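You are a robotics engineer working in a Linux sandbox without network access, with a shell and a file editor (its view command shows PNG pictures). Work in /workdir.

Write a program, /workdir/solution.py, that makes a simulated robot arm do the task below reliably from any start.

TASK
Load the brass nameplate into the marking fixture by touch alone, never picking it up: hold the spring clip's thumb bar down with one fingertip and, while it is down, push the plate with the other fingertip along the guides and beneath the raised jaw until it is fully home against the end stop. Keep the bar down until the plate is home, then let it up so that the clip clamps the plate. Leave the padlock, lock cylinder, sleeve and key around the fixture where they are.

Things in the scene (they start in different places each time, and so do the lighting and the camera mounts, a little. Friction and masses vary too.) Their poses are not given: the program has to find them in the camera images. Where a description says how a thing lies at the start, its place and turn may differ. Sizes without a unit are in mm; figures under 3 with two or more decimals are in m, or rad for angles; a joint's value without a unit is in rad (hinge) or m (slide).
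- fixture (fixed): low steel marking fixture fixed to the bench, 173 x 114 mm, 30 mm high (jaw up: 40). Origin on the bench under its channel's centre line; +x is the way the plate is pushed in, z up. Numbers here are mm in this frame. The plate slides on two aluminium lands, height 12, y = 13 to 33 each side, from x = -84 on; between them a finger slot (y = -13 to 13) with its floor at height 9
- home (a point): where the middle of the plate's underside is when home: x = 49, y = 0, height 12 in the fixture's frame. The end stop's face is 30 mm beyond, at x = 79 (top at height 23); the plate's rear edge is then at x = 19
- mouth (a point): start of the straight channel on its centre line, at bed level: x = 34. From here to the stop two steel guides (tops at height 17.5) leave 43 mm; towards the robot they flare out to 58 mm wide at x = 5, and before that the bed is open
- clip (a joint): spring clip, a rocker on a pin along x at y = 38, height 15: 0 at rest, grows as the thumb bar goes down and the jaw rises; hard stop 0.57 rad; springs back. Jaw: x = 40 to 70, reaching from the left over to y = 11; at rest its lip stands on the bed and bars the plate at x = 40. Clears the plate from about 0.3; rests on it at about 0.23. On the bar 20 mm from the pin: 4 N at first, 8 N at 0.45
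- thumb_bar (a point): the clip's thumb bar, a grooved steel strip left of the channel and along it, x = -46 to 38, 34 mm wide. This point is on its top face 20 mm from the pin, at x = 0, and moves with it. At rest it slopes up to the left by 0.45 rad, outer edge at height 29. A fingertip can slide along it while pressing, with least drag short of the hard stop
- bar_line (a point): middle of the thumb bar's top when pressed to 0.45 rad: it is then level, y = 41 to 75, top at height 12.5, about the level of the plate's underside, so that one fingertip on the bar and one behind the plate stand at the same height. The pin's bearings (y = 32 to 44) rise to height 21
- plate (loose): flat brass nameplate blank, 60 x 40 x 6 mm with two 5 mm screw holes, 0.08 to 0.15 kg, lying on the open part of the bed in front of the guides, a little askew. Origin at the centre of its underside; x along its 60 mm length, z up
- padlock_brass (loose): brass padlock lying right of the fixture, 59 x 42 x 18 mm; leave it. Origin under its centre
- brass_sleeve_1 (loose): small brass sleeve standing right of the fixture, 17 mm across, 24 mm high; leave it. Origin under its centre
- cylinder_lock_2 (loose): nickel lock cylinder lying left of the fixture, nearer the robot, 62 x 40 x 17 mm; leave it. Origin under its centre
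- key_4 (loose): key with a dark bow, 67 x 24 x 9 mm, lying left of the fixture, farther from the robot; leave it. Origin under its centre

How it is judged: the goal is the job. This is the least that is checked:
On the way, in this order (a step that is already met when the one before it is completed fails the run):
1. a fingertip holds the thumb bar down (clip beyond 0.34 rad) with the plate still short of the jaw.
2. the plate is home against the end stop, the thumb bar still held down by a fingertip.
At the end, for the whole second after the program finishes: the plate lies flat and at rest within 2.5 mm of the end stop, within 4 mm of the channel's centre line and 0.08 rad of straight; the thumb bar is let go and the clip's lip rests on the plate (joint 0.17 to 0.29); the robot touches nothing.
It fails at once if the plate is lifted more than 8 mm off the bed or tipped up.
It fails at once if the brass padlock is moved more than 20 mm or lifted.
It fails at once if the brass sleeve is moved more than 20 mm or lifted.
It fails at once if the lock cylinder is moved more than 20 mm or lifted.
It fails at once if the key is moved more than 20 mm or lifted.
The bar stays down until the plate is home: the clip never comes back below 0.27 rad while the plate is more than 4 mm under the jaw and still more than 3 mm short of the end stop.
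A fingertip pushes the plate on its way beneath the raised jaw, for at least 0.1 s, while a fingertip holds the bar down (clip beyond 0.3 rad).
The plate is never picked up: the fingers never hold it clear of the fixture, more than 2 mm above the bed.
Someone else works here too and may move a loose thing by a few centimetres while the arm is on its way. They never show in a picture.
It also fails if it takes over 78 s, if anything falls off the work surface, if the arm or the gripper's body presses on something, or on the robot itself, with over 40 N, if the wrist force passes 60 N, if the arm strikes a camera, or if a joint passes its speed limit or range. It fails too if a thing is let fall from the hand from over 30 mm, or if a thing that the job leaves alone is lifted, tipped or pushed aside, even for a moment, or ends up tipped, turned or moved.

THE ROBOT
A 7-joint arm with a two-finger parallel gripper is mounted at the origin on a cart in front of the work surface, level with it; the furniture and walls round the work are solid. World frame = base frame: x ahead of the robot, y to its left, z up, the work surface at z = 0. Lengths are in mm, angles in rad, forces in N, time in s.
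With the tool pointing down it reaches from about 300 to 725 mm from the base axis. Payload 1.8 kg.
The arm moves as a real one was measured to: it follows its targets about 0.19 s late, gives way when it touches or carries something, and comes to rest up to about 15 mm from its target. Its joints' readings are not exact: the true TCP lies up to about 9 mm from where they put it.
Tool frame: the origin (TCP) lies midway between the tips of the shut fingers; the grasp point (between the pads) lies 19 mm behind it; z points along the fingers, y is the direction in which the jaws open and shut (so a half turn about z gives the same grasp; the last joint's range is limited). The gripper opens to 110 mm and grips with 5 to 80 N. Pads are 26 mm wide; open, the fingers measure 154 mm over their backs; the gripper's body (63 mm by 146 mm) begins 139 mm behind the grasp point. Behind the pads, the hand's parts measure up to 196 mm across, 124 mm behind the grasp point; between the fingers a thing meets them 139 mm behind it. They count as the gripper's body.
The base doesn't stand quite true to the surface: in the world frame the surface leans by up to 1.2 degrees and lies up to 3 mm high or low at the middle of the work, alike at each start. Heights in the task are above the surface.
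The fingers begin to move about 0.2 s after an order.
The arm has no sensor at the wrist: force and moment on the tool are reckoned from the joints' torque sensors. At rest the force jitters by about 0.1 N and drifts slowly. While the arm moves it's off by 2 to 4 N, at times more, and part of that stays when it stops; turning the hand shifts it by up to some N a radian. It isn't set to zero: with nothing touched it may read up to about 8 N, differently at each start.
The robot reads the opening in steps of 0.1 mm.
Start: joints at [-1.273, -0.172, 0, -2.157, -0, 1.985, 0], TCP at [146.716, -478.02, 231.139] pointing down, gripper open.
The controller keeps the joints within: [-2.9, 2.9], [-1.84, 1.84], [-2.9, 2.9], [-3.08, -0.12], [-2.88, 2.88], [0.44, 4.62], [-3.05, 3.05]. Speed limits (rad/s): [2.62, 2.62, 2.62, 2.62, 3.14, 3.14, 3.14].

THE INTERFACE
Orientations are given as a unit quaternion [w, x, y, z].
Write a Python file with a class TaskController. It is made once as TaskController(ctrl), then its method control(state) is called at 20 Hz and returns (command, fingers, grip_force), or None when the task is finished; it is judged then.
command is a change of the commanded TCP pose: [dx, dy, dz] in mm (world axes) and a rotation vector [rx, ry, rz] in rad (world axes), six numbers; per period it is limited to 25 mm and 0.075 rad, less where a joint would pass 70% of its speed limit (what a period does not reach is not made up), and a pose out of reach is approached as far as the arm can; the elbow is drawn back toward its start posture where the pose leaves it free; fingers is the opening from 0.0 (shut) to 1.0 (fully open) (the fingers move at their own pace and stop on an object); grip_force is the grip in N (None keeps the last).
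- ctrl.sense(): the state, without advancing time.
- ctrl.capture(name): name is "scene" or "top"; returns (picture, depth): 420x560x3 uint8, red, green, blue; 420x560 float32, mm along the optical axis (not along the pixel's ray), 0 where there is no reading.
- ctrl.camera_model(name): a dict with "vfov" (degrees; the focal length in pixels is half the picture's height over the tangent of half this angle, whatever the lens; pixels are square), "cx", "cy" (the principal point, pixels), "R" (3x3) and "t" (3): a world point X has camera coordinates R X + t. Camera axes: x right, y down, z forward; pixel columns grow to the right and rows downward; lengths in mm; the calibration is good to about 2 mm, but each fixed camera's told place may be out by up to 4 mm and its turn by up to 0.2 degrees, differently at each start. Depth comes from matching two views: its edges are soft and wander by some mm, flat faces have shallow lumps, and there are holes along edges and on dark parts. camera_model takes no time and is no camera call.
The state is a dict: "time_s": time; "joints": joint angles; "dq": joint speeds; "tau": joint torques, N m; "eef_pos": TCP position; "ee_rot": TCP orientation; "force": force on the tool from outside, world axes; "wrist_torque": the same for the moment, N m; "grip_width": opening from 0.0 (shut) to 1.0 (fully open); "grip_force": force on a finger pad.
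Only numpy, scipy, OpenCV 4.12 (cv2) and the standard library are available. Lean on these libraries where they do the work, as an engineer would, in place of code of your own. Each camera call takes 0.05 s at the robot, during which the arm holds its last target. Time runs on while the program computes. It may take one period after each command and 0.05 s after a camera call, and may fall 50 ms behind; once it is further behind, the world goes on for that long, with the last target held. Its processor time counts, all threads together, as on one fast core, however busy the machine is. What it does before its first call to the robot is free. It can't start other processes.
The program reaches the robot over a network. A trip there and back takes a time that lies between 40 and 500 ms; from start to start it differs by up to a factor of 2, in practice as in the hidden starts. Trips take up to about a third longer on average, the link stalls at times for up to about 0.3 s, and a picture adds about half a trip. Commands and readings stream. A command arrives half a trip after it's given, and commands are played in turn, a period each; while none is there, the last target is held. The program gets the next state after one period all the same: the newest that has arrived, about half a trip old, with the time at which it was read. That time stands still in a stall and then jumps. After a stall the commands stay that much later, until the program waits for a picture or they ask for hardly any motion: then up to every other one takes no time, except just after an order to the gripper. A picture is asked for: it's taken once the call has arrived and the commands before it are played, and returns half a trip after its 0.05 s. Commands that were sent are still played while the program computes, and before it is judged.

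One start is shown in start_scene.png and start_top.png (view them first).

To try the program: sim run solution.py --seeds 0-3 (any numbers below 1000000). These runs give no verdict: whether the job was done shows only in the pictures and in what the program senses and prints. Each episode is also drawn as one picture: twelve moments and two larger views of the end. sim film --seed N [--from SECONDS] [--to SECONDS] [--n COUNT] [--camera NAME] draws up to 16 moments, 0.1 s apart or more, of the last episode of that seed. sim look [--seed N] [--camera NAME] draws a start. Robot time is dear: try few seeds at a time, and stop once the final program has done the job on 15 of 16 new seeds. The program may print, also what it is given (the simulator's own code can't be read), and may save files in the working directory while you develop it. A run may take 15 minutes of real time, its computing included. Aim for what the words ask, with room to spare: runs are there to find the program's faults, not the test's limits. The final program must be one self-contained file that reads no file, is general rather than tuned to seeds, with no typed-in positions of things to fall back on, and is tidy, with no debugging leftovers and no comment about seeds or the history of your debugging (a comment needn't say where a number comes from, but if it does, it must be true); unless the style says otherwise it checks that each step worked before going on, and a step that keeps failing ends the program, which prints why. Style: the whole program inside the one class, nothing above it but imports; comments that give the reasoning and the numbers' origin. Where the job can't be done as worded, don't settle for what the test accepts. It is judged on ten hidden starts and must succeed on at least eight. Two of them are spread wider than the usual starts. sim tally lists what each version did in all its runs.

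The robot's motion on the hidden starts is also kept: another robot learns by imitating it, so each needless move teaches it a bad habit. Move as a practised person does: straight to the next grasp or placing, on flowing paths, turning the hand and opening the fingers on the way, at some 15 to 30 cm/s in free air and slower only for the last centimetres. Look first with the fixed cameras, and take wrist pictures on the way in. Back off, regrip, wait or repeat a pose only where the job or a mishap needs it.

View /workdir/start_scene.png

View /workdir/start_top.png

```bash
cd /workdir; ls -la; sim --help; sim run --help; sim film --help; sim look --help; nproc; python3 -V
```

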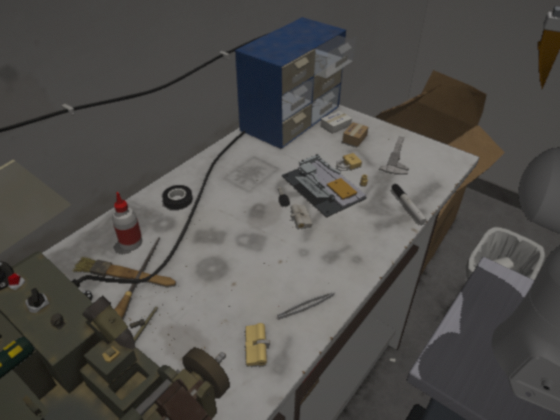

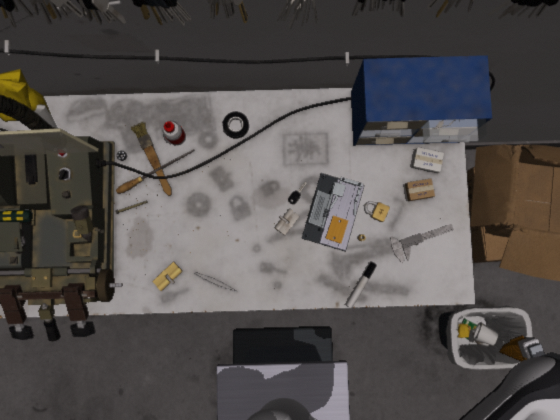

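```text
total 564
drwxr-xr-x  3 agent agent   4096 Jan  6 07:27 .
drwxr-xr-x 23 root  root    4096 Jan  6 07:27 ..
drwxr-xr-x  2 agent agent   4096 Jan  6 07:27 pics
-rw-r--r--  1 agent agent 267119 Jan  1  1970 start_scene.png
-rw-r--r--  1 agent agent 294758 Jan  1  1970 start_top.png
usage: sim [-h] {run,look,film,tally} ...

positional arguments:
  {run,look,film,tally}

options:
  -h, --help            show this help message and exit
usage: sim run [-h] [--seeds SEEDS] [--film] program

positional arguments:
  program

options:
  -h, --help     show this help message and exit
  --seeds SEEDS
  --film
usage: sim film [-h] [--seed SEED] [--from START] [--to STOP] [--n N]
                [--camera CAMERA]

options:
  -h, --help       show this help message and exit
  --seed SEED
  --from START
  --to STOP
  --n N
  --camera CAMERA
usage: sim look [-h] [--seed SEED] [--camera CAMERA]

options:
  -h, --help       show this help message and exit
  --seed SEED
  --camera CAMERA
4
Python 3.13.15
```

```bash
cd /workdir; mkdir -p data; cat > probe.py <<'E'
import numpy as np, pickle, time, os
class TaskController:
    def __init__(s, ctrl):
        s.c=ctrl
    def control(s, st):
        d={'st':st}
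        for n in ('top','scene'):
            d[n]=[s.c.capture(n) for _ in range(2)]
            d[n+'_m']=s.c.camera_model(n)
        print(st, d['top_m'], d['scene_m'], s.c.sense()['time_s'])
        fn='data/p%d.pkl'%(abs(hash(d['top'][0][0].tobytes()))%100000)
        pickle.dump(d,open(fn,'wb')); print(fn)
        return None
E
sim run probe.py --seeds 0-5; ls data pics; python3 -c "import matplotlib"; pip list 2>/dev/null
```

```text
seed 0: ran (2.24 s)
  peaks (forces smoothed over 0.04 s; joint_speed as a share of its limit): {'wrist_N': 0.06, 'joint_speed': 0.0}
  printed:
    {'time_s': 0.0, 'joints': array([-1.27301020e+00, -1.72542354e-01,  1.92577095e-04, -2.15579952e+00,
           -3.06185541e-07,  1.98526158e+00,  1.93229596e-05]), 'dq': array([-0.00261091, -0.00062365, -0.00231705,  0.00025615,  0.00112815,
            0.00390189, -0.00013304]), 'tau': array([ -1.17064815, -28.45717655,  -1.25776271,  27.50539887,
             0.42305151,   3.47589811,   0.12016164]), 'eef_pos': array([ 146.96219885, -478.52918755,  231.99831861]), 'ee_rot': array([ 6.09022862e-04,  8.04228273e-01, -5.94319678e-01,  7.96105182e-04]), 'force': array([ 2.10255577,  2.43826406, -3.98184525]), 'wrist_torque': array([ 0.39697311, -0.15428539,  0.11390451]), 'grip_force': 0.0, 'grip_width': 0.9995294117647058} {'vfov': 41.75326781718105, 'cx': 283.3235462156549, 'cy': 209.7030524257228, 'R': array([[ 0.00404546, -0.99996444, -0.00740003],
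           [-0.99664408, -0.0034268 , -0.08178526],
           [ 0.08175699,  0.00770606, -0.9966225 ]]), 't': array([  13.73172078,  533.30697091, 1316.40150855])} {'vfov': 46.659589176897605, 'cx': 278.7961378300596, 'cy': 202.2891265522228, 'R': array([[-0.82209719, -0.56922238, -0.01192057],
           [-0.37123794,  0.55179819, -0.74679391],
           [ 0.43166956, -0.6095118 , -0.66494868]]), 't': array([403.40513661, 225.76534106, 791.19762819])} 0.875
    data/p59000.pkl
seed 1: ran (2.76 s)
  peaks (forces smoothed over 0.04 s; joint_speed as a share of its limit): {'wrist_N': 0.06, 'joint_speed': 0.0}
  printed:
    {'time_s': 0.0, 'joints': array([-1.27299780e+00, -1.72530987e-01,  1.75279961e-04, -2.15581187e+00,
            3.19751949e-06,  1.98529439e+00, -5.19254533e-06]), 'dq': array([-0.00223926,  0.00032021,  0.00253186,  0.00245483,  0.00144718,
            0.00197273,  0.00059509]), 'tau': array([ 8.68201499e-01, -2.73490343e+01,  7.99184937e-01,  2.48623012e+01,
            8.62409461e-01,  2.34486965e+00, -6.98923010e-03]), 'eef_pos': array([ 146.96268579, -478.53427628,  231.98969209]), 'ee_rot': array([ 6.09251890e-04,  8.04233757e-01, -5.94312249e-01,  8.01589854e-04]), 'force': array([-0.07972894, -3.46727708, -1.05760677]), 'wrist_torque': array([-0.00252606, -0.00391139, -0.00832255]), 'grip_force': 0.0, 'grip_width': 0.9995294117647058} {'vfov': 41.75326781718105, 'cx': 283.3235462156549, 'cy': 209.7030524257228, 'R': array([[-0.01931226, -0.99981047, -0.00246214],
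           [-0.99818663,  0.01942121, -0.05697606],
           [ 0.05701308,  0.00135734, -0.99837251]]), 't': array([   5.55565968,  502.45032253, 1326.1530637 ])} {'vfov': 46.659589176897605, 'cx': 278.7961378300596, 'cy': 202.2891265522228, 'R': array([[-0.79112542, -0.61164506,  0.00330006],
           [-0.41000856,  0.52630185, -0.74491566],
           [ 0.45388715, -0.59067477, -0.66715048]]), 't': array([438.39756417, 242.60300885, 786.5444185 ])} 1.3417
    data/p90342.pkl
seed 2: ran (2.57 s)
  peaks (forces smoothed over 0.04 s; joint_speed as a share of its limit): {'wrist_N': 0.06, 'joint_speed': 0.0}
  printed:
    {'time_s': 0.0, 'joints': array([-1.27298110e+00, -1.72530562e-01,  1.83257091e-04, -2.15580068e+00,
           -1.02966852e-05,  1.98530434e+00,  3.07333543e-06]), 'dq': array([ 0.00151493,  0.00133425,  0.00131089, -0.0015967 ,  0.00113343,
            0.00067593, -0.00019053]), 'tau': array([ 4.21331840e-01, -2.82598805e+01,  3.81996616e-01,  2.66555205e+01,
            5.44752761e-01,  2.88571447e+00,  2.18311401e-02]), 'eef_pos': array([ 146.97305352, -478.53966295,  231.99566115]), 'ee_rot': array([ 6.20913870e-04,  8.04240200e-01, -5.94303513e-01,  8.05850947e-04]), 'force': array([-0.1715327 , -0.38165638, -3.72124404]), 'wrist_torque': array([ 0.07437622, -0.28451122,  0.0239518 ]), 'grip_force': 0.0, 'grip_width': 0.9995294117647058} {'vfov': 41.75326781718105, 'cx': 283.3235462156549, 'cy': 209.7030524257228, 'R': array([[-0.02918375, -0.9994777 , -0.01387956],
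           [-0.99655254,  0.03017155, -0.07728338],
           [ 0.07766178,  0.01157629, -0.99691255]]), 't': array([  18.32816559,  516.56857494, 1343.42694351])} {'vfov': 46.659589176897605, 'cx': 278.7961378300596, 'cy': 202.2891265522228, 'R': array([[-0.79898453, -0.60128199,  0.00914833],
           [-0.40789655,  0.53070994, -0.74294506],
           [ 0.44186437, -0.59733318, -0.66928988]]), 't': array([401.4036656 , 245.55327126, 793.9386723 ])} 1.1833
    data/p64234.pkl
seed 3: ran (2.2 s)
  peaks (forces smoothed over 0.04 s; joint_speed as a share of its limit): {'wrist_N': 0.06, 'joint_speed': 0.0}
  printed:
    {'time_s': 0.0, 'joints': array([-1.27299313e+00, -1.72532794e-01,  1.70869013e-04, -2.15580209e+00,
            1.98906890e-05,  1.98528785e+00,  6.98436533e-06]), 'dq': array([ 1.88287704e-04,  1.83584580e-03, -7.13757075e-04, -1.00495073e-03,
           -9.78865176e-05, -1.50282921e-03, -5.21966365e-04]), 'tau': array([ -0.57397874, -25.4698743 ,  -0.6829627 ,  24.19989966,
             0.6247213 ,   2.44985138,   0.06830298]), 'eef_pos': array([ 146.96804391, -478.53480487,  231.9946484 ]), 'ee_rot': array([ 6.04296747e-04,  8.04228238e-01, -5.94319713e-01,  8.08392461e-04]), 'force': array([1.49832145, 0.75231998, 1.62113933]), 'wrist_torque': array([-0.01858179, -0.10718632,  0.0591405 ]), 'grip_force': 0.0, 'grip_width': 0.9995294117647058} {'vfov': 41.75326781718105, 'cx': 283.3235462156549, 'cy': 209.7030524257228, 'R': array([[-0.01271285, -0.99982452, -0.01375924],
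           [-0.99782238,  0.01357565, -0.06454613],
           [ 0.06472159,  0.01290871, -0.99781986]]), 't': array([  11.01034215,  514.36878586, 1344.11802897])} {'vfov': 46.659589176897605, 'cx': 278.7961378300596, 'cy': 202.2891265522228, 'R': array([[-0.78701123, -0.61645364,  0.02445879],
           [-0.42712773,  0.51583918, -0.74261151],
           [ 0.44516877, -0.59489062, -0.66927567]]), 't': array([412.42661531, 256.45625129, 797.65918422])} 0.8417
    data/p42132.pkl
seed 4: ran (2.52 s)
  peaks (forces smoothed over 0.04 s; joint_speed as a share of its limit): {'wrist_N': 0.06, 'joint_speed': 0.0}
  printed:
    {'time_s': 0.0, 'joints': array([-1.27299487e+00, -1.72530465e-01,  1.79754685e-04, -2.15579214e+00,
            5.78478718e-06,  1.98528700e+00, -1.99309226e-05]), 'dq': array([-0.00080421, -0.0006997 , -0.00137899,  0.00085555,  0.00087687,
           -0.00046554, -0.00052856]), 'tau': array([  2.44540511, -26.82629023,   2.31247432,  25.49837746,
             1.79610596,   2.7369868 ,   0.21401035]), 'eef_pos': array([ 146.96852087, -478.53854123,  231.99811705]), 'ee_rot': array([ 6.12124000e-04,  8.04240002e-01, -5.94303789e-01,  8.06817140e-04]), 'force': array([-4.58900509, -1.07366876, -0.99157233]), 'wrist_torque': array([-0.19229829,  0.65008109,  0.22696632]), 'grip_force': 0.0, 'grip_width': 0.9995294117647058} {'vfov': 41.75326781718105, 'cx': 283.3235462156549, 'cy': 209.7030524257228, 'R': array([[-3.15162704e-02, -9.99498769e-01, -2.98936640e-03],
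           [-9.95990484e-01,  3.16558960e-02, -8.36711439e-02],
           [ 8.37238363e-02,  3.40378093e-04, -9.96488938e-01]]), 't': array([  10.03859327,  539.2603263 , 1309.51292059])} {'vfov': 46.659589176897605, 'cx': 278.7961378300596, 'cy': 202.2891265522228, 'R': array([[-0.80124274, -0.59819711,  0.01304929],
           [-0.41043394,  0.53361645, -0.73945755],
           [ 0.43537805, -0.59784087, -0.6730767 ]]), 't': array([422.95468968, 246.26317312, 813.25505083])} 1.1167
    data/p62181.pkl
seed 5: ran (2.39 s)
  peaks (forces smoothed over 0.04 s; joint_speed as a share of its limit): {'wrist_N': 0.06, 'joint_speed': 0.0}
  printed:
    {'time_s': 0.0, 'joints': array([-1.27299220e+00, -1.72543616e-01,  1.76529628e-04, -2.15582100e+00,
            8.14094113e-06,  1.98527142e+00, -2.36875253e-05]), 'dq': array([-0.00131597, -0.00182396,  0.00056065,  0.00021653,  0.00102239,
           -0.00316188, -0.0020021 ]), 'tau': array([  1.07584956, -26.26188094,   0.92451115,  24.01730214,
             1.07174189,   1.56646833,  -0.31648233]), 'eef_pos': array([ 146.964156  , -478.52272055,  231.98965126]), 'ee_rot': array([ 6.01737460e-04,  8.04240700e-01, -5.94302870e-01,  7.95037621e-04]), 'force': array([-0.10881475, -2.62528224, -0.75441404]), 'wrist_torque': array([-0.91880845,  0.13292317, -0.3205804 ]), 'grip_force': 0.0, 'grip_width': 0.9995294117647058} {'vfov': 41.75326781718105, 'cx': 283.3235462156549, 'cy': 209.7030524257228, 'R': array([[-0.0185166 , -0.99980368, -0.00705207],
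           [-0.99584059,  0.01907162, -0.08909425],
           [ 0.08921126,  0.00537301, -0.99599823]]), 't': array([   9.9670097 ,  523.45485102, 1338.55989361])} {'vfov': 46.659589176897605, 'cx': 278.7961378300596, 'cy': 202.2891265522228, 'R': array([[-0.79302664, -0.60917962, -0.00298948],
           [-0.38949927,  0.51080899, -0.76639708],
           [ 0.46840053, -0.60660891, -0.64236016]]), 't': array([439.29480594, 255.48012925, 785.61678479])} 1.0167
    data/p64375.pkl
6 run
data:
p42132.pkl
p59000.pkl
p62181.pkl
p64234.pkl
p64375.pkl
p90342.pkl

pics:
Traceback (most recent call last):
  File "<string>", line 1, in <module>
    import matplotlib
ModuleNotFoundError: No module named 'matplotlib'
```

```bash
cd /workdir; cat > v.py <<'E'
import numpy as np, pickle, cv2, glob
def cloud(dep,m):
    f=210/np.tan(np.radians(m['vfov'])/2)
    v,u=np.mgrid[:420,:560]
    P=np.stack([(u-m['cx'])/f*dep,(v-m['cy'])/f*dep,dep],-1)
    return (P-m['t'])@m['R']
def proj(X,m):
    f=210/np.tan(np.radians(m['vfov'])/2)
    P=X@m['R'].T+m['t']
    return np.stack([P[...,0]/P[...,2]*f+m['cx'],P[...,1]/P[...,2]*f+m['cy']],-1)
if __name__=='__main__':
  rows=[]
  for fn in sorted(glob.glob('data/p*.pkl')):
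    d=pickle.load(open(fn,'rb')); r=[]
    for n in ('top','scene'):
        im,dep=d[n][0]; m=d[n+'_m']
        c=proj(np.array([520,-120,10.]),m).astype(int)
        sl=np.s_[c[1]-65:c[1]+65,c[0]-65:c[0]+65]
        z=cloud(dep,m)[...,2]
        zc=cv2.applyColorMap(np.clip((z+10)*5,0,255).astype(np.uint8),cv2.COLORMAP_TURBO); zc[dep==0]=0
        r+=[cv2.resize(im[sl][...,::-1],None,fx=3.5,fy=3.5,interpolation=cv2.INTER_CUBIC),cv2.resize(zc[sl],None,fx=3.5,fy=3.5,interpolation=cv2.INTER_NEAREST)]
        print(fn,n,-m['R'].T@m['t'],np.std((dep-d[n][1][1])[sl][(dep*d[n][1][1])[sl]>0]), np.std(im[sl].astype(float)-d[n][1][0][sl]))
    rows.append(np.hstack(r))
  cv2.imwrite('a.png',np.vstack(rows[:3]));cv2.imwrite('b.png',np.vstack(rows[3:]))
E
python3 v.py; sim look --help; sim look --seed 0 --camera xx
```

View /workdir/a.png

View /workdir/b.png

```text
data/p42132.pkl top [ 426.39519739  -13.32531367 1374.53967675] 4.3225083 0.9922812680131062
data/p42132.pkl scene [ 79.0309989  596.47167394 714.2137911 ] 3.6411016 0.8832063205184797
data/p59000.pkl top [ 423.83665624    5.4144978  1355.67362929] 4.262664 1.007676628660505
data/p59000.pkl scene [ 73.91495781 587.29461818 699.51482528] 3.552158 0.8114996492483119
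data/p62181.pkl top [ 427.77708691   -7.48293672 1350.06567679] 4.24668 0.9605825015796168
data/p62181.pkl scene [ 85.89073933 607.797295   723.96493475] 3.6380136 0.8048660399020923
data/p64234.pkl top [ 410.98967935  -12.81898411 1379.45573467] 4.2949696 0.9861916881643732
data/p64234.pkl scene [ 70.06244021 585.28514562 710.13553632] 3.7365885 0.8459188512459234
data/p64375.pkl top [ 402.04753583   -7.21017687 1379.91039687] 4.4651484 0.9744906065011032
data/p64375.pkl scene [ 79.89848772 613.67003406 701.76140993] 3.6824107 0.8498761004230911
data/p90342.pkl top [ 426.03841903   -6.00361998 1352.63607906] 4.277558 1.01748136791444
data/p90342.pkl scene [ 89.29436066 605.05323603 704.01552908] 3.6386018 0.8576046888385384
usage: sim look [-h] [--seed SEED] [--camera CAMERA]

options:
  -h, --help       show this help message and exit
  --seed SEED
  --camera CAMERA
refused: cameras: scene, top
```

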